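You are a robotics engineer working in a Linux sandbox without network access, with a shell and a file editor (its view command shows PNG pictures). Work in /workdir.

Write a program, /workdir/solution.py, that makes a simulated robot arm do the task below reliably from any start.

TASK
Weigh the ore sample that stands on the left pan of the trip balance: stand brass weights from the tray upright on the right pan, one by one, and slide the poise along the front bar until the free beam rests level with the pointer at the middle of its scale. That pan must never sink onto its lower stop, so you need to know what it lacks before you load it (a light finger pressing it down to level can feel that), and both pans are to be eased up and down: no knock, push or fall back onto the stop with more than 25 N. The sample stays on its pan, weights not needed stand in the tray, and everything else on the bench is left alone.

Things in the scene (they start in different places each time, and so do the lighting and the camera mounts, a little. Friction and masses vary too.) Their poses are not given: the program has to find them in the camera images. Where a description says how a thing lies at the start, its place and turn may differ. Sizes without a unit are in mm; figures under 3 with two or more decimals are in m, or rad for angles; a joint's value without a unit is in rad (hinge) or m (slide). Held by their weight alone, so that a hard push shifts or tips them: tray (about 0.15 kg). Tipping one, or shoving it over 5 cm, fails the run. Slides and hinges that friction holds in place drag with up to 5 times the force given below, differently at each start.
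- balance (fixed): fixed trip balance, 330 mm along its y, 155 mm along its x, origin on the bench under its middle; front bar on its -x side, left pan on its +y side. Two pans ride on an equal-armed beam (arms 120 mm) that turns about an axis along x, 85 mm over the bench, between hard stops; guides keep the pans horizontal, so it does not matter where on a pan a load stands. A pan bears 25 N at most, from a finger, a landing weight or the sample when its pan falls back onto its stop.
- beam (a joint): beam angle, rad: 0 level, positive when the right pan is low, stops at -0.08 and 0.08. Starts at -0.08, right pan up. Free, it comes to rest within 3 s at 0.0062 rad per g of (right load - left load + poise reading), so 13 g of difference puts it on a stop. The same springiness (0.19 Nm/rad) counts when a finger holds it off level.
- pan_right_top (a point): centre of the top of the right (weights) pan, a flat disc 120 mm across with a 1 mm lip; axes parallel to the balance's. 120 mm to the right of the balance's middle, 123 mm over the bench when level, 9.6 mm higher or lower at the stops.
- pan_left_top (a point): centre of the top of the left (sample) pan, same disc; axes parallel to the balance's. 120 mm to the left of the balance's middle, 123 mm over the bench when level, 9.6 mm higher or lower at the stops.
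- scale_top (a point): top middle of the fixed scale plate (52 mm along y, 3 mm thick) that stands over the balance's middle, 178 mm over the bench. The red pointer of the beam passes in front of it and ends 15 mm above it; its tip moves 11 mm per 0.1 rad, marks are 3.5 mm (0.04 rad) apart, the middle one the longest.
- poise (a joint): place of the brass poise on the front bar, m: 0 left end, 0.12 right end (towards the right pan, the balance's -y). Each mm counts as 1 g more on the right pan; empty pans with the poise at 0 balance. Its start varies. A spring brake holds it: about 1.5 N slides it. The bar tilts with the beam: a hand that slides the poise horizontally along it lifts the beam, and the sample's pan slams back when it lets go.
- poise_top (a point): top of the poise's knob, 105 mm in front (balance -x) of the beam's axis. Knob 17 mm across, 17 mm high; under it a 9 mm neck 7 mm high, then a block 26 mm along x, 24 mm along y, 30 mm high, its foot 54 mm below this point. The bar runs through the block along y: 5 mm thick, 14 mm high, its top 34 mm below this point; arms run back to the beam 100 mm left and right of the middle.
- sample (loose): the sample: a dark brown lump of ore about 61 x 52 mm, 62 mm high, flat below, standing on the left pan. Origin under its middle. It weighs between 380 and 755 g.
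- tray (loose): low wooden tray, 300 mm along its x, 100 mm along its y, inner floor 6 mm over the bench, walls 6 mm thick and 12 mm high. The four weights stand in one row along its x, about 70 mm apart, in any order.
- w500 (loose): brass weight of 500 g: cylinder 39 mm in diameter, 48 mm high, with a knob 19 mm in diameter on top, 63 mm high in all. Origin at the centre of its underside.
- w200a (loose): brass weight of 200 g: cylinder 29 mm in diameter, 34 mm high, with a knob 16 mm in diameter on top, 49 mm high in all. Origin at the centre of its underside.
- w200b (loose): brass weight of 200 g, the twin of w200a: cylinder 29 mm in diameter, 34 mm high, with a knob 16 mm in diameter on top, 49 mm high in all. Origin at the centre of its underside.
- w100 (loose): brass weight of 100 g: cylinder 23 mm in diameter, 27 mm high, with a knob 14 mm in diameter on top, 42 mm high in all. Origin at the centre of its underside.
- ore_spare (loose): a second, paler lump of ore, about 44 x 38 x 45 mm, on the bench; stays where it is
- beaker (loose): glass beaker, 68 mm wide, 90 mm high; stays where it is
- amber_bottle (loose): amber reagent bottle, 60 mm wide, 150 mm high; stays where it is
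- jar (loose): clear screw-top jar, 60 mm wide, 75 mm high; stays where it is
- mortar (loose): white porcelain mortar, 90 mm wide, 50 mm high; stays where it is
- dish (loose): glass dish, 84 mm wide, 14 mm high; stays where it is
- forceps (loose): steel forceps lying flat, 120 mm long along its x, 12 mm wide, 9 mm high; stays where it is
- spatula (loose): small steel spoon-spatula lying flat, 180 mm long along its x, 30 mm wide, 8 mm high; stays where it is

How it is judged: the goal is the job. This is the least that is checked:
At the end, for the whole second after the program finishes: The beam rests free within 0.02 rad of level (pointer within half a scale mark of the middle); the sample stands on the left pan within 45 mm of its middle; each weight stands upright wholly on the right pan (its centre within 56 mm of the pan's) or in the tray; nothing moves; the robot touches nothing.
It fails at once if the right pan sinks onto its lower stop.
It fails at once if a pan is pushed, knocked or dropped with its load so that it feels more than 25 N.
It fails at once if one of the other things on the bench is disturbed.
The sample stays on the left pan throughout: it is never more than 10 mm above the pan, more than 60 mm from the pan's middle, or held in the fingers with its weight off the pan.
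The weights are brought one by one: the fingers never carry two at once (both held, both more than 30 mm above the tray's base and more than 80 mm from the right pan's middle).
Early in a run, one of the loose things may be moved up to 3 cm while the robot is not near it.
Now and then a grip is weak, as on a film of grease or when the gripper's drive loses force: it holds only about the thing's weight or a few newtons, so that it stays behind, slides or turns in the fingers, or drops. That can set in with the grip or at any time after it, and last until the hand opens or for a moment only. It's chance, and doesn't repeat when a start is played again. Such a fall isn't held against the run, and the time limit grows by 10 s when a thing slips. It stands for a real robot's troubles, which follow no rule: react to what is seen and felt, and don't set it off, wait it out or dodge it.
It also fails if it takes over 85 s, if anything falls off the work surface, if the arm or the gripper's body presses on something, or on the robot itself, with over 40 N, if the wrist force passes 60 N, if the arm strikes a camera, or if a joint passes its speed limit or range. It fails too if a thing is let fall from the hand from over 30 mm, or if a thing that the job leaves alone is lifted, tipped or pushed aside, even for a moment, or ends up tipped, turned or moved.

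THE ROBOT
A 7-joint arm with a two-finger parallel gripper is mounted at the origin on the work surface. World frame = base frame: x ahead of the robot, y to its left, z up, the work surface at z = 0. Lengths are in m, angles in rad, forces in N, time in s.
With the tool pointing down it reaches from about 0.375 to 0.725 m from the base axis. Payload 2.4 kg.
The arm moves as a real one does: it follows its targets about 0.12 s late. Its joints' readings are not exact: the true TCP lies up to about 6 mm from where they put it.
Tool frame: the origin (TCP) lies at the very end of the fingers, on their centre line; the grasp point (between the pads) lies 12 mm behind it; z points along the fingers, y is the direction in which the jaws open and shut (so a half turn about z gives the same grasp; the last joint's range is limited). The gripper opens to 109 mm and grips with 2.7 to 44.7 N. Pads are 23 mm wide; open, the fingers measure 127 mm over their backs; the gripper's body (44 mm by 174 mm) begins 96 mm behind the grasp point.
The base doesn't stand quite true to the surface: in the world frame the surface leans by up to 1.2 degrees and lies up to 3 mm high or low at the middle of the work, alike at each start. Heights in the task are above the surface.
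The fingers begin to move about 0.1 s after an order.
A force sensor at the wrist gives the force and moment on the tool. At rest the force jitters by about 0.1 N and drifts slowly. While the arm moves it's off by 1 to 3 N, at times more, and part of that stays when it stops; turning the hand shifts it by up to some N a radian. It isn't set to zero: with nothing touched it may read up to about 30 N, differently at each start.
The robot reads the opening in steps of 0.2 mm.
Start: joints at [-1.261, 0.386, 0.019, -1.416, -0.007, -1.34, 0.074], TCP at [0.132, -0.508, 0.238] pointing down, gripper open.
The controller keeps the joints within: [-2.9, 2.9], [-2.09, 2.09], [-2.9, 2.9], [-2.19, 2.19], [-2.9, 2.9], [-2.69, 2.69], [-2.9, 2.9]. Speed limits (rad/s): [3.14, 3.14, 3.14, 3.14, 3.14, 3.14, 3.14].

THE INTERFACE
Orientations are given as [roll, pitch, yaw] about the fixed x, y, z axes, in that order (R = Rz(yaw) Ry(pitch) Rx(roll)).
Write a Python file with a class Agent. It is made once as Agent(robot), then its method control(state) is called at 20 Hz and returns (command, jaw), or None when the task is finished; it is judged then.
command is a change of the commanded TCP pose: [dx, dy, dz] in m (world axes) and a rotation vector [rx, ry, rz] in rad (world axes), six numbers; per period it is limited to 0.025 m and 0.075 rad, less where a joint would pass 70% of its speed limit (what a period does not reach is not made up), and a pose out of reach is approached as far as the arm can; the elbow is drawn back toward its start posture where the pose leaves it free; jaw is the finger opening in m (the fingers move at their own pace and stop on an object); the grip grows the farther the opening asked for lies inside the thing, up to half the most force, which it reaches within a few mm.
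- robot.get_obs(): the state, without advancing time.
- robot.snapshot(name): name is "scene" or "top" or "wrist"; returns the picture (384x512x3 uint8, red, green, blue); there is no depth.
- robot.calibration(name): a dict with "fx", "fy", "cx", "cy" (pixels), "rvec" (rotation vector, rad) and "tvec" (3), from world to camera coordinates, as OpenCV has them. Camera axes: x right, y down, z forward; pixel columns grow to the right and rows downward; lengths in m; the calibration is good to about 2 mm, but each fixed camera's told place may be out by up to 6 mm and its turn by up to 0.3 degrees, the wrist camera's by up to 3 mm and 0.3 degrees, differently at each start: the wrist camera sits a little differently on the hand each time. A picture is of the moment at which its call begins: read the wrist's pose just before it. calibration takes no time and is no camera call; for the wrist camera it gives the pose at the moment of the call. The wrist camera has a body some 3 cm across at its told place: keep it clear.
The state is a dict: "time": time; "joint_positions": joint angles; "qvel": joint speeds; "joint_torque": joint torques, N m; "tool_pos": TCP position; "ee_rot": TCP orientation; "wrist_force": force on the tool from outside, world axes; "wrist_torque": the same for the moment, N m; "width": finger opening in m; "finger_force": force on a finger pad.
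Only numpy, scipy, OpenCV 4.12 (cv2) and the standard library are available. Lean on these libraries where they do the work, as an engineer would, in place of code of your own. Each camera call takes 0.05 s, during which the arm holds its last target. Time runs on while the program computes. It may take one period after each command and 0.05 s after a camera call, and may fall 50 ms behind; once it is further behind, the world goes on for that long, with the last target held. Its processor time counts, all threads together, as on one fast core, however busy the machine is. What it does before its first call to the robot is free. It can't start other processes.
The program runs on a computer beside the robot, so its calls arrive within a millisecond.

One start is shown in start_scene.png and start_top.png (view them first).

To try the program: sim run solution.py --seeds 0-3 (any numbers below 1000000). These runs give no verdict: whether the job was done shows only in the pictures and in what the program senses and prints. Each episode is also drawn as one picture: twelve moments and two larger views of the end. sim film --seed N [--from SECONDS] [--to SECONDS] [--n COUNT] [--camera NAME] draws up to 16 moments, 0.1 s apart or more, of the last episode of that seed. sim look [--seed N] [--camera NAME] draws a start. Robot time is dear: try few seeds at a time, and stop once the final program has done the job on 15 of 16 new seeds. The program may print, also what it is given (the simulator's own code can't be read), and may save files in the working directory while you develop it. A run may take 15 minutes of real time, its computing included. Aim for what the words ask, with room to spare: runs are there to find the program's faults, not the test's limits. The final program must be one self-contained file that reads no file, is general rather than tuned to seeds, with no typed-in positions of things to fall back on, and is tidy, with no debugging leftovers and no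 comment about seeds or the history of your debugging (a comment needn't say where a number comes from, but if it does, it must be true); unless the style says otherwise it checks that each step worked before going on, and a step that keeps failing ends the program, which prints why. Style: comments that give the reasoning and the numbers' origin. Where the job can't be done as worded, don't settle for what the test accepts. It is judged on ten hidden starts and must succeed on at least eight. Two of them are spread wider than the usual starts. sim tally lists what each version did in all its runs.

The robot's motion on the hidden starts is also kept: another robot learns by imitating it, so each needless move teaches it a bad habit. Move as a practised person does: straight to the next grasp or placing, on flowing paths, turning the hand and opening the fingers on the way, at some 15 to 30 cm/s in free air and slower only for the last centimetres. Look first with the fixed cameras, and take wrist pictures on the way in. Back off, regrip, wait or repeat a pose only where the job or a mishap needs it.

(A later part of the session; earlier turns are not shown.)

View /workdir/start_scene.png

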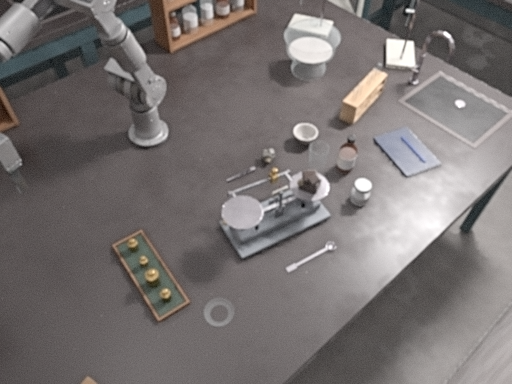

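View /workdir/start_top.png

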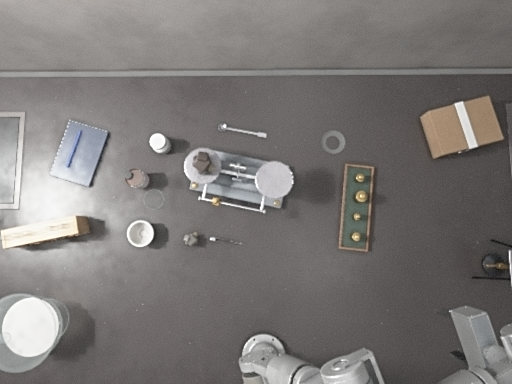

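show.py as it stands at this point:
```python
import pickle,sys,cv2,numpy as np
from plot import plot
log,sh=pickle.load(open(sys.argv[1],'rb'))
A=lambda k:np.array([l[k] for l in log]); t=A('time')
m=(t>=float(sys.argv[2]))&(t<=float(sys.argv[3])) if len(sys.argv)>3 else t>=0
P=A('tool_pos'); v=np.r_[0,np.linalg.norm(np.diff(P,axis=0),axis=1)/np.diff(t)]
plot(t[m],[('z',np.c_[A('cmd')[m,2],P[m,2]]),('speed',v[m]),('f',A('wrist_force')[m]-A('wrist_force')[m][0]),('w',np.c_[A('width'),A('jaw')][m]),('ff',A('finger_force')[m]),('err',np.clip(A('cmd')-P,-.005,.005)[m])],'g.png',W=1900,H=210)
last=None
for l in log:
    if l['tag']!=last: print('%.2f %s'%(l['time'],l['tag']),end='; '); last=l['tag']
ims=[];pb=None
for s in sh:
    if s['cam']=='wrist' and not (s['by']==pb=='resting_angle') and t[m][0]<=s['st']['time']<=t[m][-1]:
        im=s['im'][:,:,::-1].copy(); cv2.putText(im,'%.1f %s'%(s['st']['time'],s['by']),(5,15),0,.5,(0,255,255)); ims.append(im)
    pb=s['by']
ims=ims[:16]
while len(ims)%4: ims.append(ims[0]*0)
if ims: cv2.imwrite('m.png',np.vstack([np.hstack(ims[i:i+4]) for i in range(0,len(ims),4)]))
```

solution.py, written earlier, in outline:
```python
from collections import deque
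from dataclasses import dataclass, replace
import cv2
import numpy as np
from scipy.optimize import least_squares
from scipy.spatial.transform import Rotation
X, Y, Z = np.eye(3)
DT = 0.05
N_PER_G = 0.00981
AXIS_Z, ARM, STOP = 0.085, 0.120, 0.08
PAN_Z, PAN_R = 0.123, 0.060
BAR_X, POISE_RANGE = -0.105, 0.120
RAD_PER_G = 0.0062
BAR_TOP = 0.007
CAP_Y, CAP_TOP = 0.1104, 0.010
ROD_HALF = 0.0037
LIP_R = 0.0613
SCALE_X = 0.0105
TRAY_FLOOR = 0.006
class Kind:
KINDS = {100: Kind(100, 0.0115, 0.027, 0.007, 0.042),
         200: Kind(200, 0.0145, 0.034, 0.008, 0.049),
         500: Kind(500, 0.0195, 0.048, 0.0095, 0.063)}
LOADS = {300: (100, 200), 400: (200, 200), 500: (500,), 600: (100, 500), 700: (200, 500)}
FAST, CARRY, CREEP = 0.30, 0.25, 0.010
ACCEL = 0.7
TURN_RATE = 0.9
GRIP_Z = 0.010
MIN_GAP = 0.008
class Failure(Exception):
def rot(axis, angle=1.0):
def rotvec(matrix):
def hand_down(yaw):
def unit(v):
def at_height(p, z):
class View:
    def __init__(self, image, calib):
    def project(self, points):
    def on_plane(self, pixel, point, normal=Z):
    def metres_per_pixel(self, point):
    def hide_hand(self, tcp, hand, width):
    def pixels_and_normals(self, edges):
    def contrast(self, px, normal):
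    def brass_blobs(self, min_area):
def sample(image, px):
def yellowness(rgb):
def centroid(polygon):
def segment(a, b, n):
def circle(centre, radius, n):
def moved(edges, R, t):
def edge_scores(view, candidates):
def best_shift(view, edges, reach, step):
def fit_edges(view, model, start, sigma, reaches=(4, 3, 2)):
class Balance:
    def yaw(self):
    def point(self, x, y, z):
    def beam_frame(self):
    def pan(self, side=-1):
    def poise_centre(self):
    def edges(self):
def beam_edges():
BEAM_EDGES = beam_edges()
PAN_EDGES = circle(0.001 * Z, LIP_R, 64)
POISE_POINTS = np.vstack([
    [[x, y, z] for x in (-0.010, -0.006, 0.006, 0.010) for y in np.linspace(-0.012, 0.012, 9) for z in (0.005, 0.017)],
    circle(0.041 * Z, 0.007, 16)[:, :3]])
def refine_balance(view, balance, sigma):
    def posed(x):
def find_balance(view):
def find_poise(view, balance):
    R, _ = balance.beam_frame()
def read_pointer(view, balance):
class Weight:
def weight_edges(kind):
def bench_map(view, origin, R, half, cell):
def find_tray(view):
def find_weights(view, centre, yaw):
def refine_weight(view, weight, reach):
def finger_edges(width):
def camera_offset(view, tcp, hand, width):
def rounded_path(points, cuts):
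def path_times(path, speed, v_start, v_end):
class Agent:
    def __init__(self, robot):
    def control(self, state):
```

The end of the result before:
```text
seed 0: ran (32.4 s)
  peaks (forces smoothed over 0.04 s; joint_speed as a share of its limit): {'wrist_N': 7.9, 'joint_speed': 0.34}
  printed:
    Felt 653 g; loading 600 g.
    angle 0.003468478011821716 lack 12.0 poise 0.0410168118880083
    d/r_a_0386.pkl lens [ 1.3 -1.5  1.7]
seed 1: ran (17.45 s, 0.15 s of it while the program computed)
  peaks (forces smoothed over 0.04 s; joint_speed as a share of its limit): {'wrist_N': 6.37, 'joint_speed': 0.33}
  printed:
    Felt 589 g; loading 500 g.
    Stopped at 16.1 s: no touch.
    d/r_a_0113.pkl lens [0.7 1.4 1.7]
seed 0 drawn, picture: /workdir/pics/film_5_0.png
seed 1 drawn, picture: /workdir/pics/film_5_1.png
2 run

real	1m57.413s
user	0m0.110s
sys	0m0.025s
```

```bash
cd /workdir; python3 show.py d/r_a_0113.pkl; cp g.png g2.png; cp m.png m2.png; echo; python3 show.py d/r_a_0386.pkl
```

View /workdir/g.png

View /workdir/m.png

View /workdir/g2.png

View /workdir/m2.png

```text
0.00 weigh/glide; 3.65 weigh/touch_down; 4.30 weigh/touch_down/wait; 4.45 weigh/glide; 4.95 weigh/wait; 6.15 weigh; 7.70 weigh/wait; 8.30 bring/glide; 11.40 bring/wait; 11.45 bring/close_on/wait; 11.65 bring/close_on; 11.80 bring/glide; 14.70 bring/touch_down; 16.15 ; 
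0.00 weigh/glide; 3.25 weigh/touch_down; 3.90 weigh/touch_down/wait; 4.05 weigh/glide; 4.55 weigh/wait; 5.75 weigh; 7.20 weigh/wait; 7.80 go_and_look/glide; 9.15 go_and_look/wait; 9.30 slide_poise/glide; 10.25 slide_poise/wait; 10.40 slide_poise/close_on/wait; 10.60 slide_poise/close_on; 10.75 slide_poise; 12.85 slide_poise/open_to; 13.10 bring/glide; 16.55 bring/wait; 16.60 bring/close_on/wait; 16.80 bring/close_on; 16.95 bring/glide; 19.50 bring/touch_down; 20.95 bring/touch_down/wait; 21.10 bring/open_to; 21.35 bring/glide; 24.20 bring/wait; 24.25 bring/close_on/wait; 24.45 bring/close_on; 24.60 bring/glide; 27.05 bring/touch_down; 28.25 bring/touch_down/wait; 28.40 bring/open_to; 28.65 level_beam/go_and_look/glide; 30.05 level_beam/go_and_look/wait; 30.20 level_beam/resting_angle/wait; 31.05 ;
```

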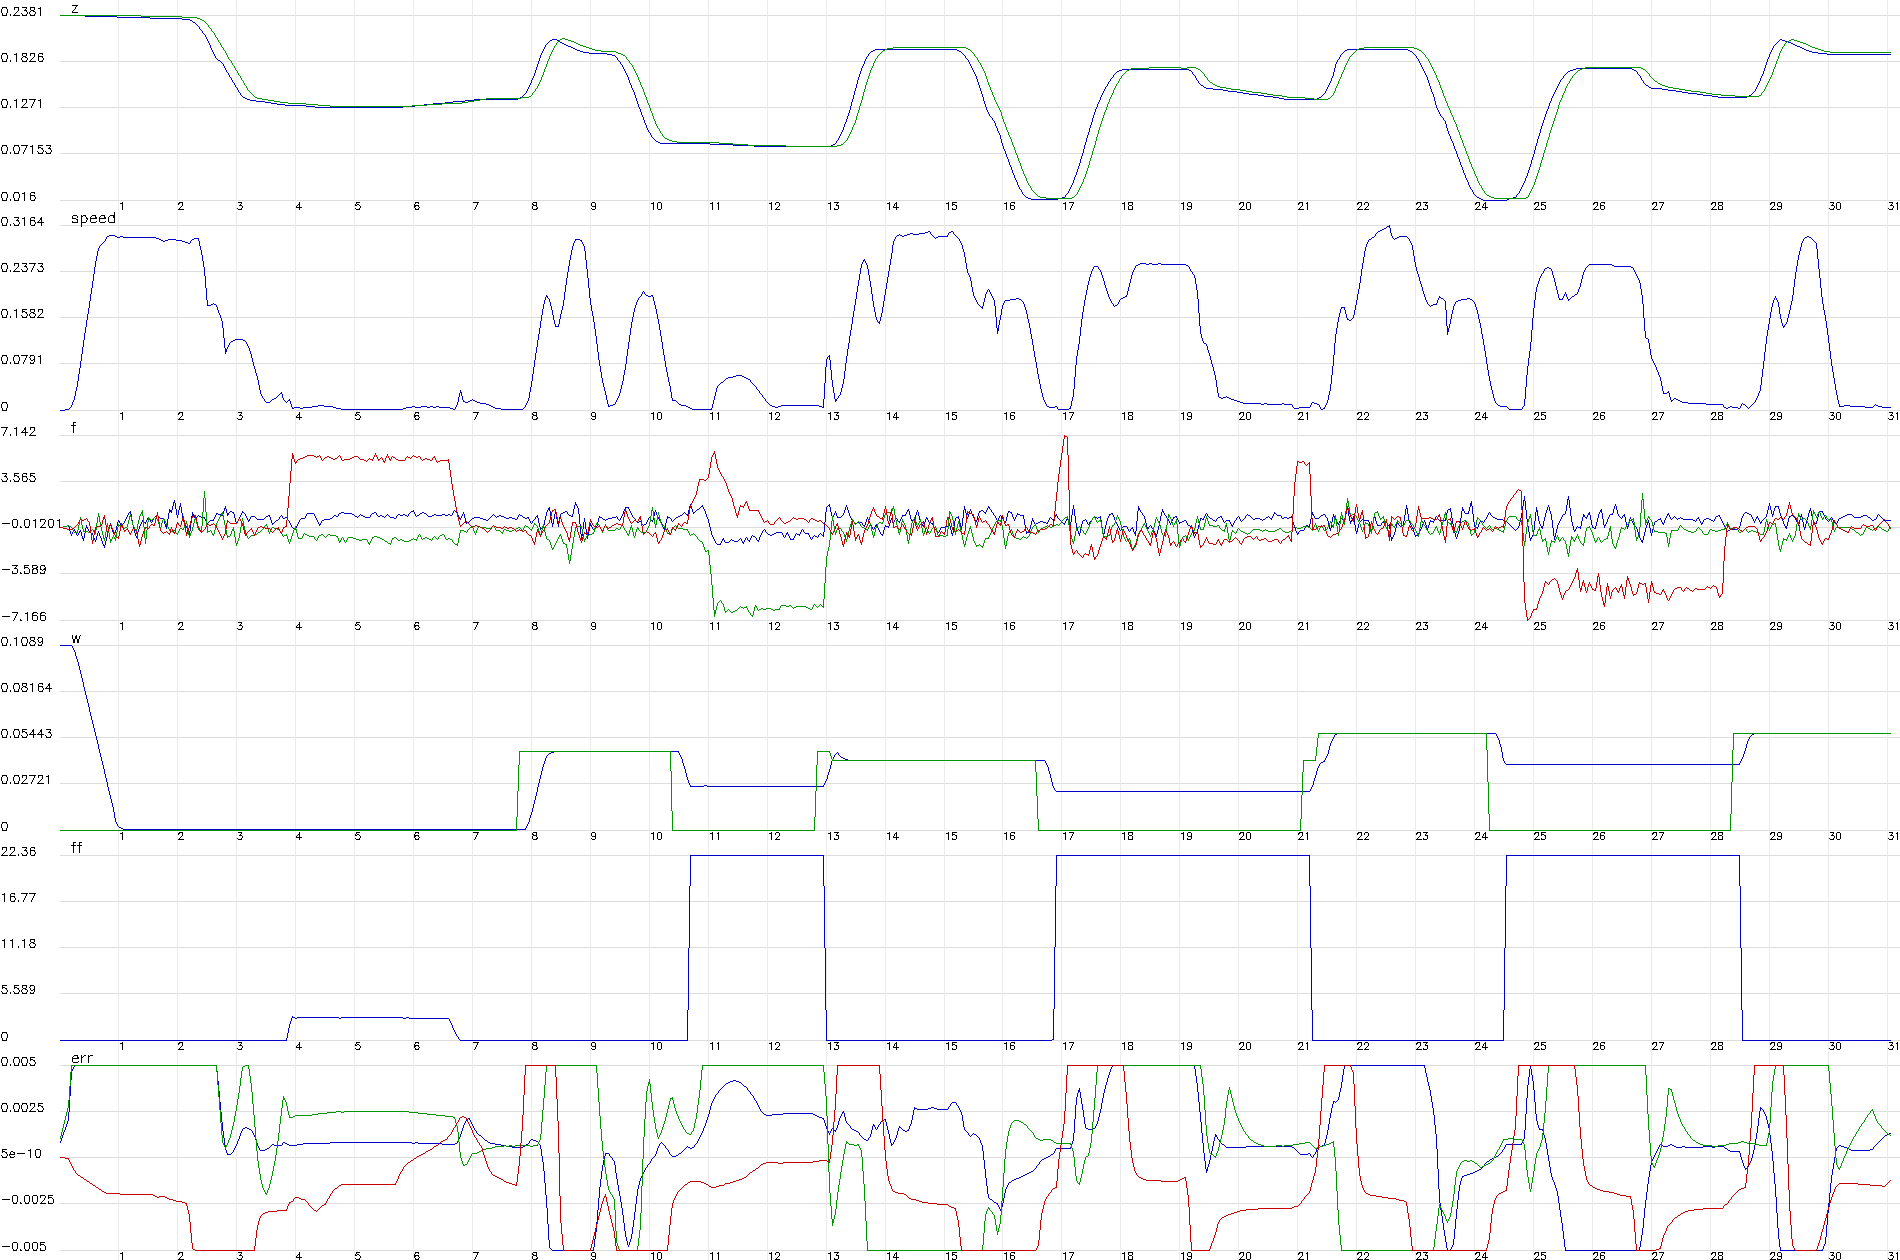

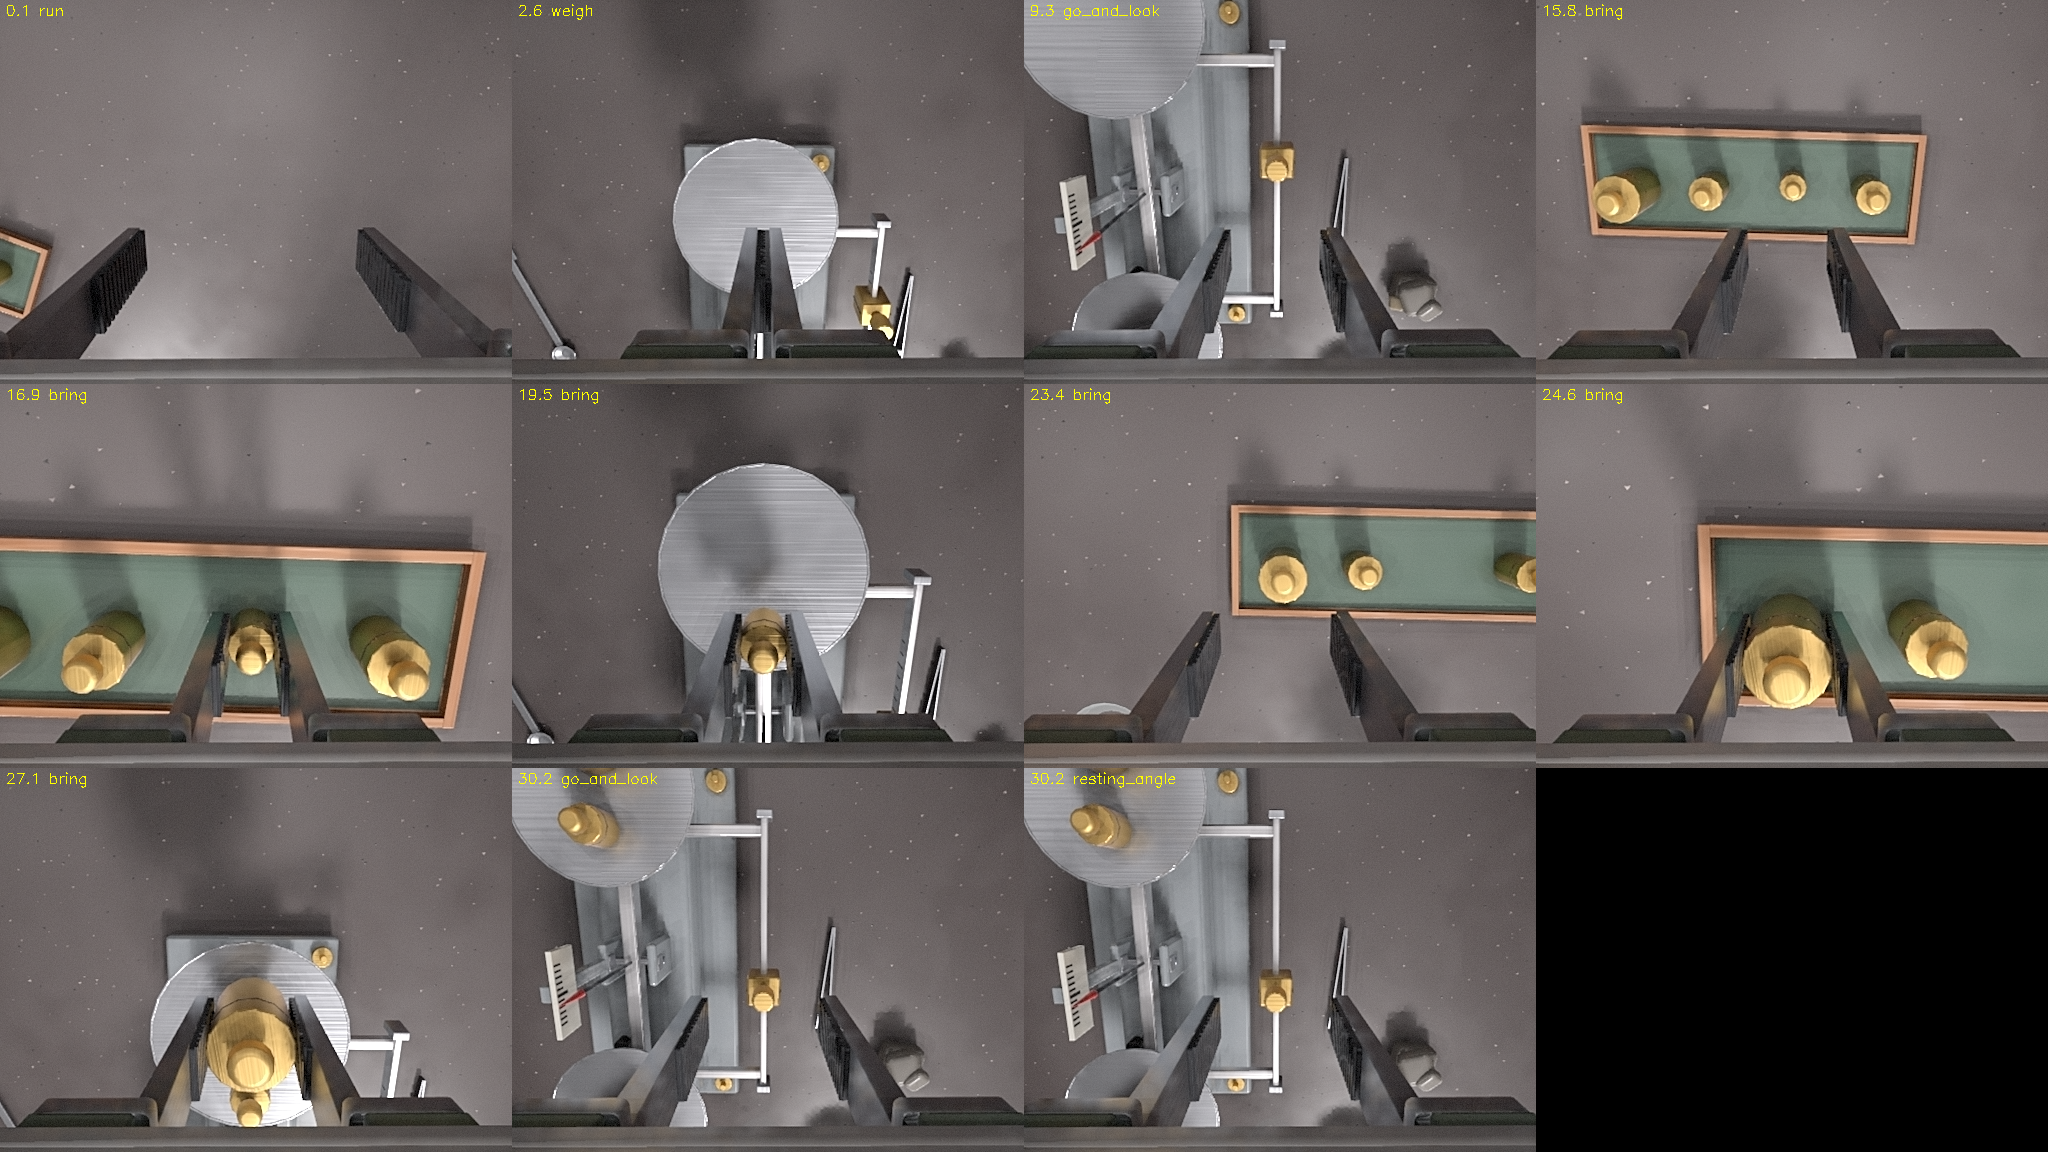

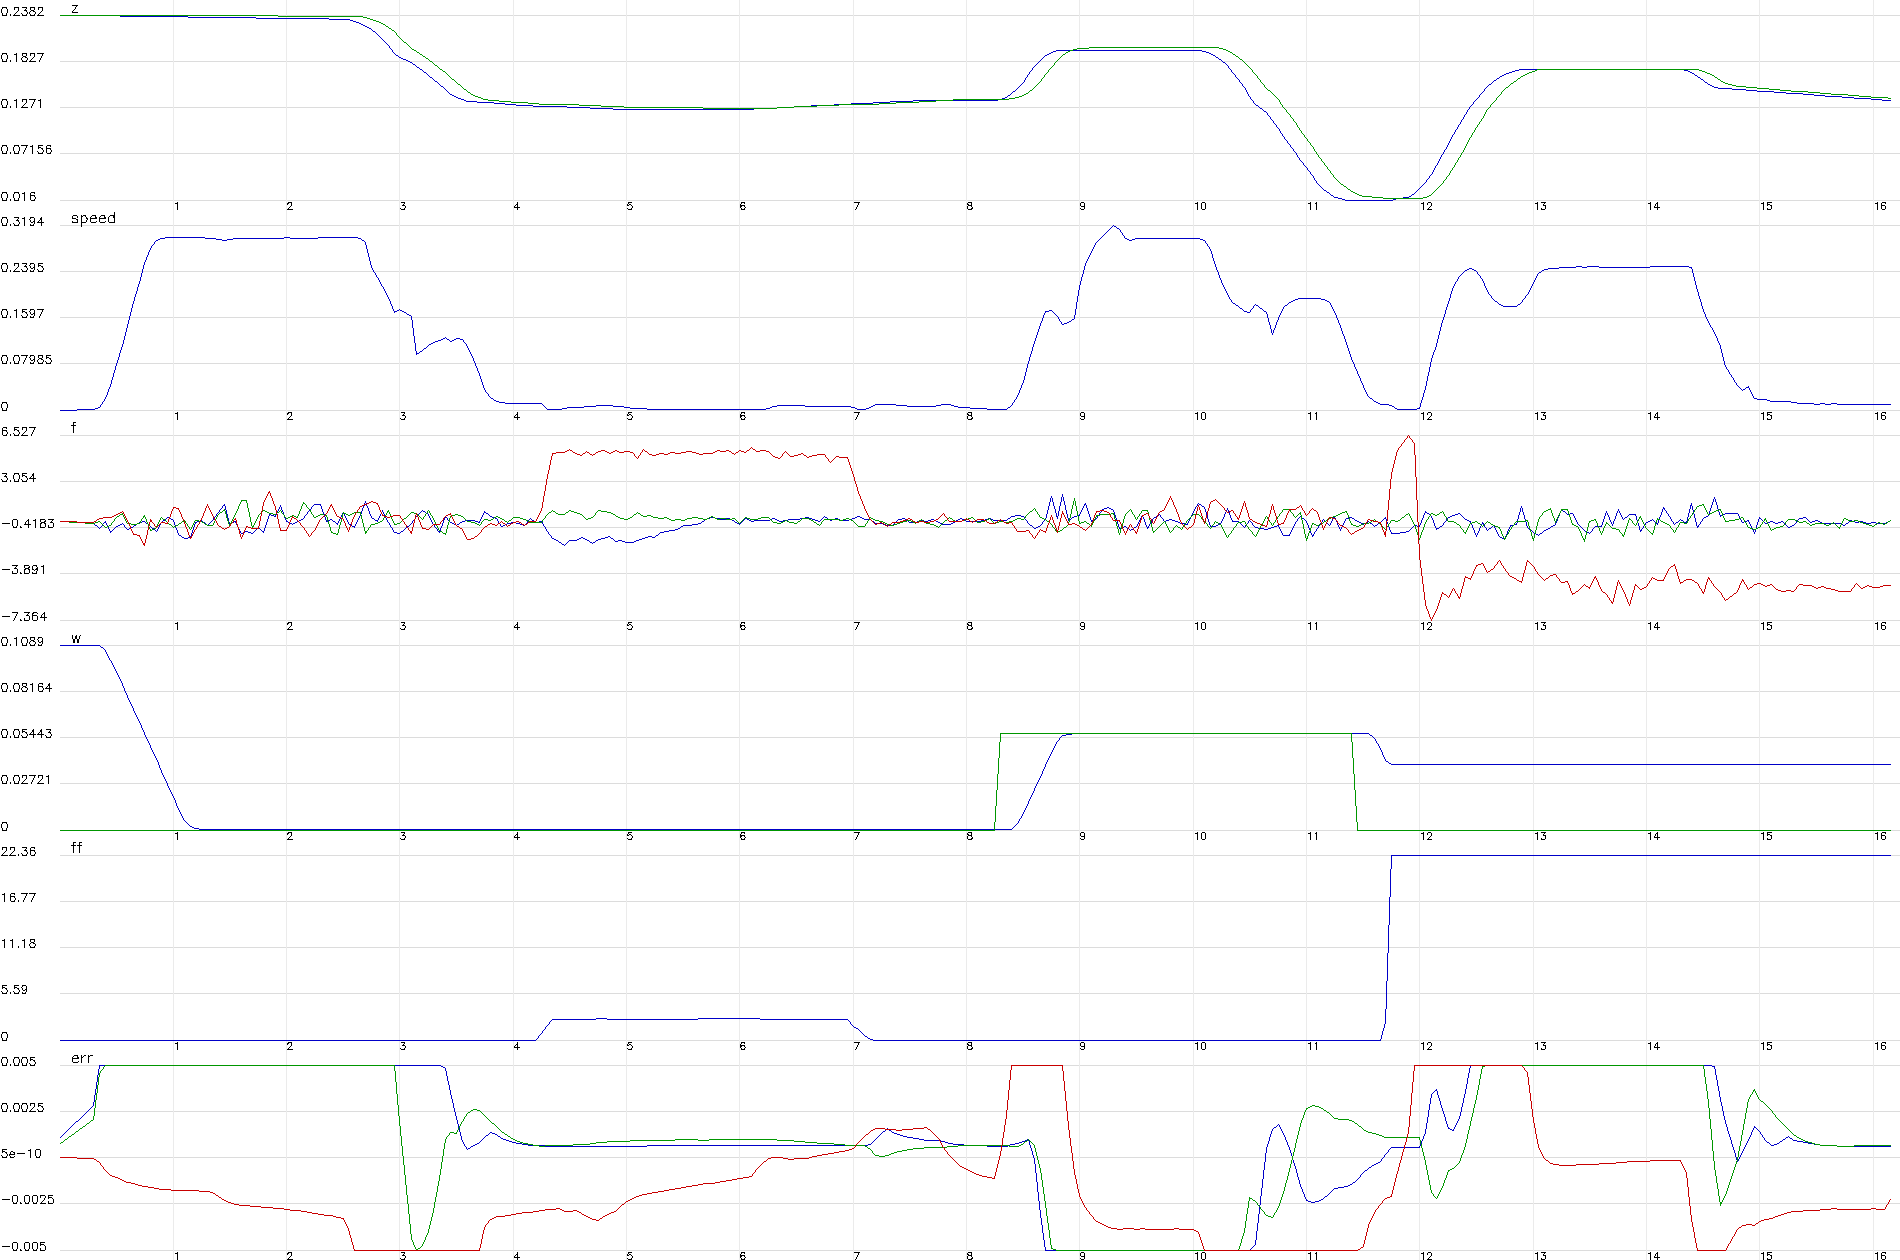

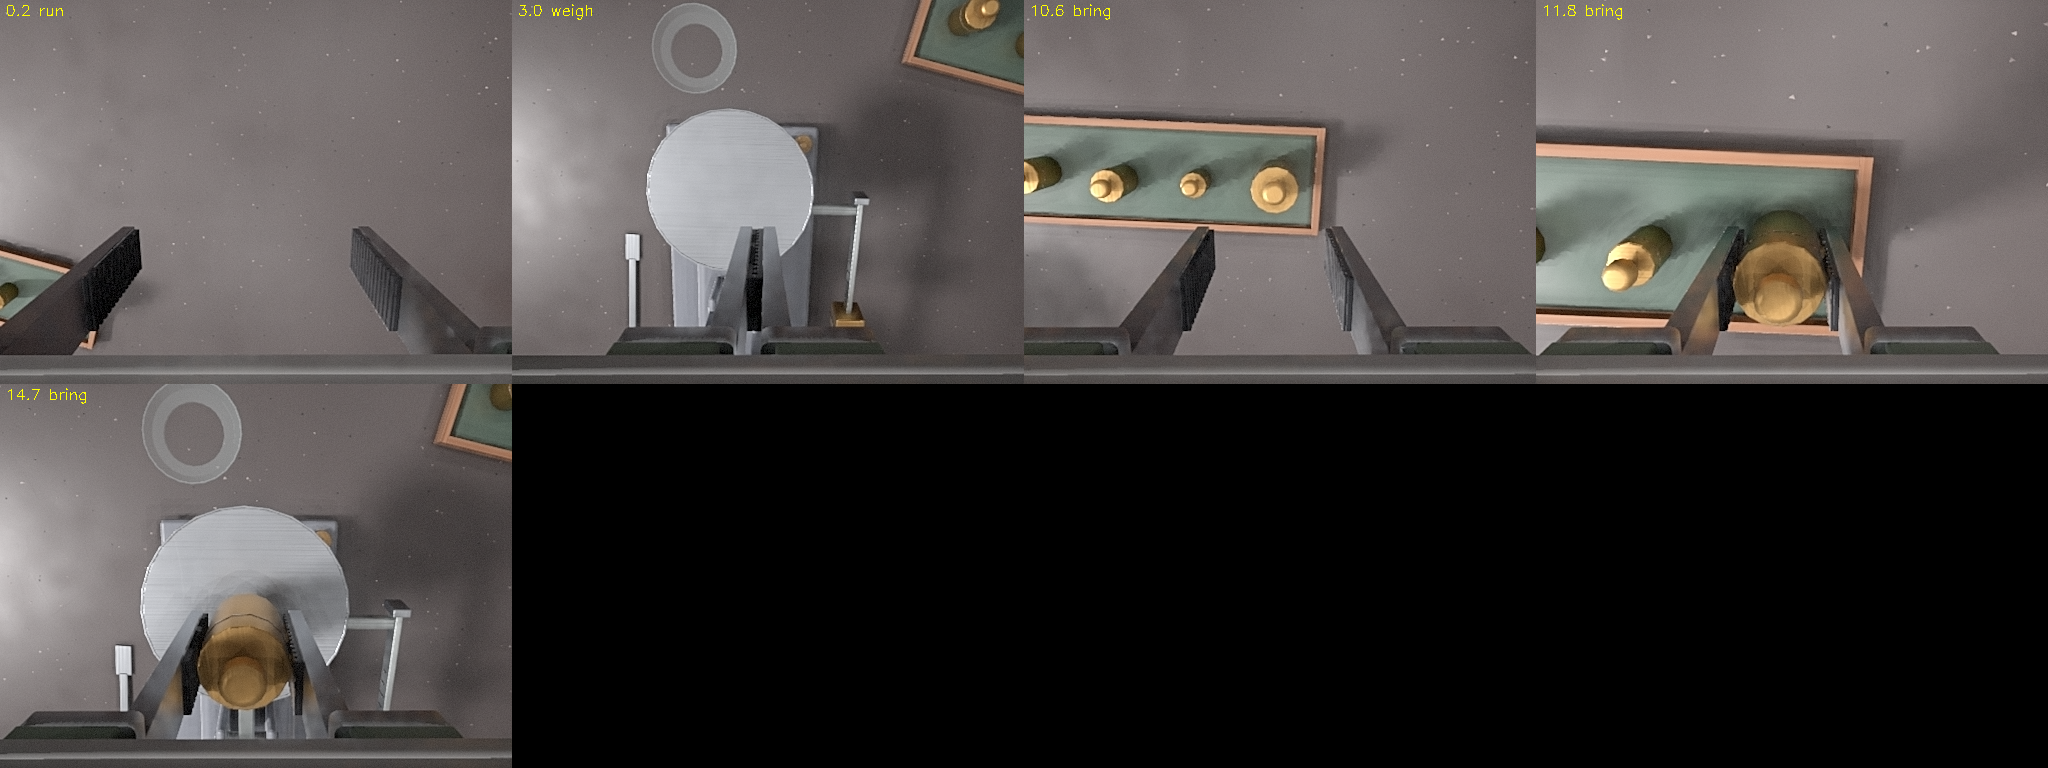

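```bash
cd /workdir; cat > lib.py <<'E'
import pickle,glob,sys
from solution import *
np.set_printoptions(precision=4,suppress=True,linewidth=170)
def pose(st): return st['tool_pos'],Rotation.from_euler('xyz',st['ee_rot']).as_matrix()
def mk(s):
    v=View(s['im'],dict(rvec=rotvec(s['R']),tvec=-s['R']@s['eye'],fx=s['f'][0],fy=s['f'][1],cx=s['c'][0],cy=s['c'][1]))
    if s['cam']=='wrist': v.hide_hand(*pose(s['st']),s['st']['width'])
    return v
def draw(v,e,k=2):
    im=cv2.resize(v.image[:,:,::-1],None,fx=k,fy=k,interpolation=cv2.INTER_CUBIC)
    for p in v.project(e[:,:3]): cv2.circle(im,tuple(((p+.5)*k-.5).round().astype(int).tolist()),1,(0,0,255),-1)
    return im
E
cat > c.py <<'E'
from lib import *
log,sh=pickle.load(open('d/r_a_0386.pkl','rb'))
for l in log:
    if 3.7<l['time']<7 or 10.3<l['time']<13.3: print('%.2f'%l['time'],l['tool_pos'],(l['cmd']-l['tool_pos'])*1e3,l['wrist_force']-log[150]['wrist_force'],round(l['finger_force'],4),l['width'])
for s in sh[2:]:
    if s['by'] in('go_and_look','resting_angle'):
        v=mk(s); b=Balance(**s['bal']); b.angle=read_pointer(v,b); b,m=refine_balance(v,b,[0.003, 0.003, 0.004, 0.006, 0.006, 0.01]); print(s['st']['time'],b.origin,rotvec(b.R),m,b.angle,find_poise(v,b))
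rim = np.vstack([segment((-0.14, s * y, 0.012), (0.14, s * y, 0.012), 16) for s in (-1, 1) for y in (0.044, 0.05)]+ [segment((s * x, -0.04, 0.012), (s * x, 0.04, 0.012), 8) for s in (-1, 1) for x in (0.144, 0.15)])
ims=[]
for f in ('d/r_a_0386.pkl','d/r_a_0113.pkl'):
  log,sh=pickle.load(open(f,'rb')); c,yaw=find_tray(mk(sh[0]))
  for s in sh:
    if s['by']=='bring' and .1<s['st']['tool_pos'][2] and s['st']['finger_force']==0:
        v=mk(s); c2=c+best_shift(v,moved(rim,rot(Z,yaw),c),.015,.0015)
        x,m=fit_edges(v,lambda x:moved(rim,rot(Z,x[3]),x[:3]),[*c2,yaw],np.array([.004,.004,.006,.04]),(6,4,3,2)); print(x,m,s['bal']['origin']); ims.append(draw(v,moved(rim,rot(Z,x[3]),x[:3])))
cv2.imwrite('m.png',np.hstack(ims[:2]))
E
python3 c.py
```

```text
3.75 [ 0.513  -0.008   0.1336] [ 0.6518  2.4911 -2.8568] [ 0.1584 -0.0233 -0.4347] 0.0 0.00041
3.80 [ 0.5128 -0.0088  0.1331] [ 0.8052  3.2823 -2.8804] [-0.0513 -0.3292  0.0419] 0.0 0.00041
3.85 [ 0.5129 -0.0084  0.1326] [ 0.7557  2.9455 -2.8551] [ 0.0116 -0.2163  0.0858] 0.0 0.00041
3.90 [ 0.513  -0.0076  0.1322] [ 0.6664  2.1717 -2.4414] [-0.29   -0.8958  2.9887] 1.7164 0.00041
3.95 [ 0.513  -0.0077  0.1321] [ 0.673   2.1834 -2.3553] [-0.7581 -0.2118  5.7217] 2.8592 0.00041
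4.00 [ 0.513  -0.0077  0.1319] [ 0.6723  2.2581 -2.1487] [-0.9502  0.4325  5.0035] 2.5831 0.00041
4.05 [ 0.513  -0.0077  0.1317] [ 0.6885  2.2442 -2.1805] [-0.3595 -0.4933  5.2525] 2.6927 0.00041
4.10 [ 0.5129 -0.0077  0.1315] [ 0.7139  2.245  -2.2459] [-0.076  -0.5548  5.3935] 2.6839 0.00041
4.15 [ 0.5129 -0.0077  0.1313] [ 0.7325  2.2463 -2.2814] [-0.0565 -0.1358  5.4654] 2.6915 0.00041
4.20 [ 0.5129 -0.0077  0.1311] [ 0.7364  2.265  -2.4408] [ 0.2998 -0.3138  5.6019] 2.6878 0.00041
4.25 [ 0.5129 -0.0077  0.1309] [ 0.7524  2.2751 -2.6515] [ 0.3168 -0.3301  5.5626] 2.6966 0.00041
4.30 [ 0.5129 -0.0078  0.1306] [ 0.7633  2.2987 -2.8285] [ 0.2883 -0.3522  5.6055] 2.7023 0.00041
4.35 [ 0.5129 -0.0078  0.1303] [ 0.7413  2.3297 -2.8962] [-0.0592 -0.6791  5.4389] 2.7188 0.00041
4.40 [ 0.5129 -0.0078  0.1299] [ 0.7567  2.356  -2.7619] [-0.5915 -0.3257  5.6011] 2.7155 0.00041
4.45 [ 0.5129 -0.0079  0.1296] [ 0.7622  2.3872 -2.6096] [-0.2619 -0.2145  5.2181] 2.7011 0.00041
4.50 [ 0.5129 -0.0079  0.1292] [ 0.7578  2.3994 -2.5306] [-0.1845 -0.4346  5.4054] 2.6964 0.00041
4.55 [ 0.5129 -0.0079  0.1289] [ 0.7785  2.4349 -2.2319] [-0.1632 -0.2191  5.4903] 2.7018 0.00041
4.60 [ 0.5129 -0.0079  0.1287] [ 0.7946  2.4542 -1.9674] [-0.0738 -0.3023  5.3312] 2.6904 0.00041
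4.65 [ 0.5128 -0.0079  0.1285] [ 0.8013  2.4457 -1.7567] [ 0.1263 -0.3063  5.3103] 2.6835 0.00041
4.70 [ 0.5128 -0.0079  0.1283] [ 0.8031  2.4638 -1.6018] [ 0.0642 -0.3926  5.4567] 2.6855 0.00041
4.75 [ 0.5128 -0.0079  0.1282] [ 0.8159  2.4696 -1.488 ] [ 0.2616 -0.8345  5.6074] 2.6457 0.00041
4.80 [ 0.5128 -0.0079  0.1282] [ 0.8083  2.4564 -1.4603] [ 0.4063 -0.4375  5.2377] 2.6752 0.00041
4.85 [ 0.5128 -0.0079  0.1282] [ 0.818   2.4701 -1.456 ] [ 0.2708 -0.8041  5.2723] 2.6818 0.00041
4.90 [ 0.5128 -0.008   0.1282] [ 0.8116  2.4796 -1.4634] [ 0.3139 -0.4342  5.257 ] 2.6824 0.00041
4.95 [ 0.5128 -0.0079  0.1282] [ 0.8133  2.4643 -1.456 ] [ 0.3256 -0.4445  5.337 ] 2.6825 0.00041
5.00 [ 0.5128 -0.0079  0.1282] [ 0.8228  2.4716 -1.457 ] [ 0.1076 -0.5029  5.5311] 2.6822 0.00041
5.05 [ 0.5128 -0.0079  0.1282] [ 0.819   2.4723 -1.4573] [-0.029  -0.6376  5.5139] 2.6824 0.00041
5.10 [ 0.5128 -0.0079  0.1282] [ 0.8032  2.4688 -1.4559] [ 0.2207 -0.7031  5.2822] 2.6834 0.00041
5.15 [ 0.5128 -0.008   0.1282] [ 0.8041  2.48   -1.4541] [ 0.0682 -0.5725  5.311 ] 2.6833 0.00041
5.20 [ 0.5128 -0.0079  0.1282] [ 0.8056  2.4691 -1.4485] [ 0.0144 -0.5634  5.1155] 2.6825 0.00041
5.25 [ 0.5128 -0.0079  0.1282] [ 0.8087  2.4715 -1.4501] [-0.0112 -0.9723  5.3262] 2.6827 0.00041
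5.30 [ 0.5128 -0.0079  0.1282] [ 0.805   2.471  -1.4552] [ 0.289  -0.4481  5.1864] 2.6824 0.00041
5.35 [ 0.5128 -0.008   0.1282] [ 0.8082  2.4789 -1.4502] [ 0.3506 -0.332   5.7845] 2.6836 0.00041
5.40 [ 0.5128 -0.008   0.1282] [ 0.8017  2.4779 -1.4618] [ 0.0762 -0.4725  5.2102] 2.6829 0.00041
5.45 [ 0.5128 -0.0079  0.1282] [ 0.8059  2.472  -1.4482] [ 0.1509 -0.5521  5.4598] 2.6823 0.00041
5.50 [ 0.5128 -0.0079  0.1282] [ 0.8066  2.4711 -1.4514] [ 0.0014 -0.6677  5.0869] 2.6833 0.00041
5.55 [ 0.5128 -0.0079  0.1282] [ 0.8143  2.4743 -1.4456] [ 0.2456 -0.7928  5.6835] 2.6846 0.00041
5.60 [ 0.5128 -0.008   0.1282] [ 0.8077  2.4839 -1.4518] [ 0.0016 -0.9896  5.2083] 2.6833 0.00041
5.65 [ 0.5128 -0.0079  0.1282] [ 0.8056  2.4718 -1.4473] [ 0.0079 -0.5128  5.5496] 2.6835 0.00041
5.70 [ 0.5128 -0.008   0.1282] [ 0.8012  2.4805 -1.4516] [-0.0694 -0.4205  5.3495] 2.6829 0.00041
5.75 [ 0.5128 -0.0079  0.1282] [ 0.8078  2.4715 -1.0968] [ 0.2068 -0.6654  5.1859] 2.6825 0.00041
5.80 [ 0.5128 -0.008   0.1282] [ 0.8052  2.476  -0.7585] [ 0.1248 -0.5698  5.1722] 2.6594 0.00041
5.85 [ 0.5128 -0.008   0.1283] [ 0.7993  2.4783 -0.5011] [ 0.2083 -0.7459  5.1805] 2.6325 0.00041
5.90 [ 0.5129 -0.0079  0.1285] [ 0.7921  2.4695 -0.3487] [ 0.0332 -0.7475  5.5239] 2.6663 0.00041
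5.95 [ 0.5129 -0.0079  0.1287] [ 0.7961  2.4456 -0.2165] [ 0.3553 -0.6937  5.3539] 2.6548 0.00041
6.00 [ 0.5129 -0.0079  0.1289] [ 0.775   2.4296 -0.1299] [ 0.5315 -0.5011  5.5764] 2.6541 0.00041
6.05 [ 0.5129 -0.0079  0.1292] [ 0.7876  2.4107 -0.0266] [ 0.0677 -0.7016  5.4414] 2.6559 0.00041
6.10 [ 0.5129 -0.0079  0.1294] [0.7812 2.404  0.0815] [ 0.2419 -0.2091  5.4945] 2.6528 0.00041
6.15 [ 0.5129 -0.0079  0.1297] [0.7539 2.3879 0.1622] [ 0.3552 -0.5982  5.1933] 2.6519 0.00041
6.20 [ 0.5129 -0.0078  0.13  ] [0.7515 2.3613 0.2517] [ 0.2608 -0.4395  5.3953] 2.6502 0.00041
6.25 [ 0.5129 -0.0078  0.1302] [0.7619 2.3428 0.3667] [ 0.0951 -0.4917  5.3118] 2.6515 0.00041
6.30 [ 0.5129 -0.0078  0.1305] [0.7429 2.3231 0.457 ] [ 0.0607 -0.6381  5.2392] 2.649 0.00041
6.35 [ 0.5129 -0.0078  0.1307] [0.7474 2.2992 0.5768] [ 0.2577 -0.3686  5.4947] 2.6471 0.00041
6.40 [ 0.5129 -0.0078  0.1309] [0.7338 2.2961 0.6705] [ 0.1687 -0.5696  5.0773] 2.6465 0.00041
6.45 [ 0.5129 -0.0077  0.1312] [0.7308 2.2691 0.7855] [ 0.1748 -0.3226  5.1847] 2.6447 0.00041
6.50 [ 0.5129 -0.0077  0.1314] [0.7215 2.252  0.8963] [ 0.2383 -0.2271  5.2141] 2.6433 0.00041
6.55 [ 0.5129 -0.0077  0.1317] [0.7134 2.2364 0.9988] [ 0.1381 -0.5891  5.213 ] 2.6413 0.00041
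6.60 [ 0.5129 -0.0077  0.1319] [0.7049 2.2042 1.1189] [ 0.2236 -0.5272  5.2803] 2.6393 0.00041
6.65 [ 0.513  -0.0077  0.1321] [0.6876 2.1894 1.301 ] [ 0.1752 -0.6246  3.6333] 1.9672 0.00041
6.70 [ 0.5129 -0.0076  0.1321] [0.7212 2.1402 1.6126] [ 0.5512 -0.9169  2.251 ] 1.0594 0.00041
6.75 [ 0.5129 -0.0071  0.1322] [0.7845 1.6478 1.9033] [ 0.3178 -1.0366  1.0251] 0.3816 0.00041
6.80 [ 0.5124 -0.0055  0.1322] [1.1986 0.0428 2.1828] [-0.2041  0.0695  0.0972] 0.0 0.00041
6.85 [ 0.5119 -0.005   0.1325] [ 1.6985 -0.4351  2.2396] [0.343  0.0778 0.3108] 0.0 0.00041
6.90 [ 0.5116 -0.0051  0.133 ] [ 2.0649 -0.374   2.1108] [-0.4515 -0.0643  0.4942] 0.0 0.00041
6.95 [ 0.5115 -0.0054  0.1337] [ 2.1121 -0.0889  1.798 ] [-0.3321  0.2881  0.2188] 0.0 0.00041
10.35 [0.4299 0.1029 0.0869] [ 0.158   3.2105 -3.3407] [-0.0528 -0.2465 -0.4918] 0.0 0.04592
10.40 [0.43   0.1029 0.0861] [ 0.0532  3.2652 -2.5305] [-0.3502  0.2578  0.0162] 0.0 0.04592
10.45 [0.43   0.1035 0.0857] [ 0.0571  2.6036 -2.1083] [-0.1247  0.4656 -0.2438] 0.0 0.04592
10.50 [0.43   0.104  0.0855] [ 0.1358  2.1502 -1.8573] [0.0722 0.2621 0.3334] 0.0 0.04592
10.55 [0.4298 0.1043 0.0853] [ 0.2822  1.8146 -1.6762] [0.1768 0.2856 0.1202] 0.0 0.042845
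10.60 [0.4296 0.1046 0.0851] [ 0.4413  1.5211 -1.5246] [0.345  0.1856 0.3753] 0.0 0.0369
10.65 [0.4295 0.1048 0.085 ] [ 0.618   1.2966 -1.3848] [0.1536 0.1424 0.3003] 0.0 0.030135
10.70 [0.4296 0.1049 0.0849] [ 0.4957  1.2558 -1.2974] [ 0.9948 -0.3159  1.7227] 22.3462 0.02583
10.75 [0.4296 0.1049 0.0849] [ 0.5523  1.4842 -1.2893] [ 0.2739 -0.1671  2.0897] 22.3448 0.02583
10.80 [0.4296 0.1049 0.0849] [ 0.7332  2.2328 -1.2862] [ 0.5618 -0.3933  2.6387] 22.346 0.02583
10.85 [0.4296 0.1049 0.0848] [ 1.0022  3.4115 -1.2914] [ 0.6693 -0.6797  3.7653] 22.3481 0.02583
10.90 [0.4296 0.1049 0.0849] [ 1.3664  4.9867 -1.3428] [ 0.8828 -0.8608  3.7609] 22.3482 0.02583
10.95 [0.4296 0.1049 0.0849] [ 1.7855  6.9045 -1.4295] [ 0.3388 -1.4901  3.6333] 22.3488 0.026035
11.00 [0.4296 0.1049 0.0848] [ 2.2852  9.1346 -1.5209] [-0.266  -1.4762  3.878 ] 22.3462 0.02583
11.05 [0.4296 0.1049 0.0848] [ 2.84   11.5754 -1.6072] [-1.2739 -3.5961  5.3679] 22.3459 0.02583
11.10 [0.4298 0.1059 0.0847] [ 3.2645 13.3367 -1.6025] [-1.7912 -6.5639  5.8985] 22.3455 0.02583
11.15 [0.4302 0.1078 0.0846] [ 3.4807 14.2257 -1.5491] [-2.0785 -5.5462  4.7783] 22.3442 0.02583
11.20 [0.4307 0.11   0.0844] [ 3.6589 15.0091 -1.5249] [-2.0714 -5.3012  4.2129] 22.3427 0.02583
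11.25 [0.4312 0.1124 0.0842] [ 3.8169 15.6474 -1.4886] [-1.6112 -5.6602  3.9152] 22.3417 0.02583
11.30 [0.4318 0.1149 0.0839] [ 3.9638 16.1744 -1.4241] [-1.9297 -6.2657  3.6012] 22.3406 0.02583
11.35 [0.4324 0.1176 0.0837] [ 4.0417 16.5256 -1.3814] [-1.9363 -5.9863  2.9179] 22.3398 0.02583
11.40 [0.433  0.1203 0.0834] [ 4.1162 16.7475 -1.3298] [-1.7006 -6.2187  2.4437] 22.3388 0.02583
11.45 [0.4336 0.1231 0.0832] [ 4.1387 16.8291 -1.3013] [-1.8842 -6.194   1.5728] 22.3381 0.02583
11.50 [0.4342 0.1259 0.0829] [ 4.11   16.6697 -1.2608] [-1.838  -5.9753  0.7996] 22.3375 0.02583
11.55 [0.4348 0.1288 0.0826] [ 4.0358 16.2634 -1.1944] [-1.6094 -5.7784  1.6899] 22.3378 0.02583
11.60 [0.4355 0.1316 0.0824] [ 3.9169 15.668  -1.1086] [-2.0162 -5.9242  1.5856] 22.3373 0.02583
11.65 [0.436  0.1343 0.0821] [ 3.7577 14.93   -1.0126] [-1.5326 -5.8005  2.069 ] 22.3372 0.02583
11.70 [0.4366 0.1368 0.0819] [ 3.5623 14.009  -0.8818] [-1.896  -6.2693  1.3683] 22.3369 0.02583
11.75 [0.4371 0.139  0.0817] [ 3.3353 12.9544 -0.7803] [-1.4371 -6.553   1.3545] 22.3369 0.02583
11.80 [0.4375 0.1409 0.0815] [ 3.09   11.7546 -0.6503] [-1.5706 -5.7397  1.3371] 22.3368 0.02583
11.85 [0.4379 0.1425 0.0813] [ 2.7923 10.4135 -0.5217] [-1.9059 -6.1192  1.3116] 22.3367 0.02583
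11.90 [0.4382 0.1438 0.0812] [ 2.5036  9.1204 -0.398 ] [-1.2445 -5.9637  0.7803] 22.3366 0.02583
11.95 [0.4383 0.1447 0.0811] [ 2.3059  8.2049 -0.3097] [-0.9702 -5.978   0.4316] 22.3368 0.02583
12.00 [0.4385 0.1453 0.0811] [ 2.2623  8.0111 -0.2961] [-1.217  -5.9459  0.591 ] 22.3368 0.02583
12.05 [0.4386 0.1457 0.081 ] [ 2.2613  8.0187 -0.2936] [-1.3907 -5.9177  0.255 ] 22.337 0.02583
12.10 [0.4386 0.146  0.081 ] [ 2.3025  8.1493 -0.2917] [-1.306  -6.1151  0.2367] 22.3372 0.02583
12.15 [0.4387 0.1462 0.081 ] [ 2.3376  8.2941 -0.2944] [-1.14   -5.9885  0.5672] 22.3376 0.02583
12.20 [0.4387 0.1465 0.0809] [ 2.3472  8.3528 -0.2983] [-1.1549 -6.0338  0.7916] 22.3377 0.02583
12.25 [0.4388 0.1469 0.0809] [ 2.3452  8.3486 -0.3061] [-1.1987 -5.6663  0.5617] 22.3375 0.02583
12.30 [0.4389 0.1473 0.0808] [ 2.3586  8.3879 -0.292 ] [-1.579  -5.7015  0.3363] 22.3374 0.02583
12.35 [0.439  0.1477 0.0808] [ 2.362   8.3822 -0.2972] [-1.1372 -5.8102  0.3919] 22.3375 0.02583
12.40 [0.4391 0.148  0.0808] [ 2.3649  8.4018 -0.2907] [-1.6818 -5.7287  0.5835] 22.3375 0.02583
12.45 [0.4392 0.1485 0.0807] [ 2.37    8.3863 -0.2895] [-1.7027 -5.9181  0.7682] 22.3373 0.02583
12.50 [0.4393 0.1488 0.0807] [ 2.364   8.3915 -0.2864] [-1.228  -5.7514  0.6677] 22.3373 0.02583
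12.55 [0.4393 0.1492 0.0807] [ 2.3673  8.3947 -0.2761] [-1.3662 -5.7848  0.756 ] 22.3373 0.02583
12.60 [0.4394 0.1496 0.0806] [ 2.3693  8.4039 -0.2712] [-0.9744 -5.7772  0.6834] 22.3373 0.02583
12.65 [0.4395 0.15   0.0806] [ 2.376   8.4099 -0.273 ] [-1.2511 -5.8072  0.6725] 22.3374 0.02583
12.70 [0.4396 0.1504 0.0806] [ 2.3859  8.4071 -0.2676] [-1.2758 -5.9522  0.4069] 22.3374 0.02583
12.75 [0.4397 0.1508 0.0805] [ 2.3699  8.312  -0.2511] [-1.7051 -6.0295  0.7118] 22.3371 0.02583
12.80 [0.4398 0.1511 0.0805] [ 2.3128  8.1218 -0.2352] [-1.4392 -5.6345  0.6235] 22.3376 0.02583
12.85 [0.4398 0.1515 0.0805] [ 2.237   7.7627 -0.2004] [-1.5452 -5.8745  0.5155] 22.3376 0.02583
12.90 [0.4399 0.1518 0.0804] [ 2.1767  7.4793 -0.1692] [-1.2794 -5.6194  0.5489] 22.3376 0.02583
12.95 [0.4399 0.152  0.0804] [ 2.1299  7.2848 -0.1528] [-1.5142 -5.8955  0.3701] 22.3379 0.02583
13.00 [0.4405 0.1562 0.0804] [ 1.6057  3.0197 -0.1793] [ 0.7556 -2.0374  0.2054] 0.0 0.02911
13.05 [0.4408 0.1608 0.0805] [ 1.2375 -1.5837 -0.2712] [ 0.9971 -0.9659 -0.0295] 0.0 0.035054999999999996
13.10 [0.4405 0.1629 0.0807] [ 1.5628 -3.6902  0.8682] [-0.0776  1.1981 -0.4892] 0.0 0.04141
13.15 [0.4407 0.1623 0.0808] [ 1.3987 -3.0063  2.9131] [ 0.4517 -0.1847  0.057 ] 0.0 0.044485
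13.20 [0.4404 0.1613 0.0811] [ 1.6734 -2.0493  6.9108] [-0.0005  0.2285  0.3396] 0.0 0.04551
13.25 [0.4398 0.1602 0.0817] [ 2.2324 -0.9869 12.2991] [-0.0419  0.2797 -0.566 ] 0.0 0.04305
9.3 [ 0.5383  0.1108 -0.0043] [ 0.0003  0.0053 -0.2225] 0.8583333333333333 -0.08282086573462386 0.0885556642831782
30.2 [ 0.5381  0.1113 -0.0046] [ 0.0036  0.0094 -0.2215] 0.8974358974358975 0.0011792043048718412 0.04089929596283891
30.25 [ 0.5379  0.1112 -0.0049] [ 0.0031  0.0108 -0.2215] 0.8983050847457628 0.00035039624449531754 0.04076686082873229
30.45 [ 0.5379  0.1113 -0.0046] [ 0.0035  0.011  -0.222 ] 0.864406779661017 0.0014538712558043495 0.041035586939666274
30.65 [ 0.538   0.1114 -0.0044] [ 0.0045  0.0106 -0.2225] 0.9099099099099099 0.0029752698695592193 0.04108402140581378
30.85 [ 0.538   0.1115 -0.0044] [ 0.0051  0.0107 -0.2216] 0.8558558558558559 0.0034181103197733014 0.04099570020585991
31.05 [ 0.5378  0.1112 -0.005 ] [ 0.003   0.0115 -0.2213] 0.8974358974358975 0.0035188457038667236 0.040698385448956965
[ 0.4983 -0.3316  0.0019 -0.1426] 1.0 [ 0.5381  0.1106 -0.0045]
[ 0.4986 -0.3308  0.0006 -0.1427] 1.0 [ 0.5381  0.1106 -0.0045]
[ 0.4194 -0.2961  0.0017 -0.0319] 1.0 [ 0.685   0.0093 -0.0049]
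```

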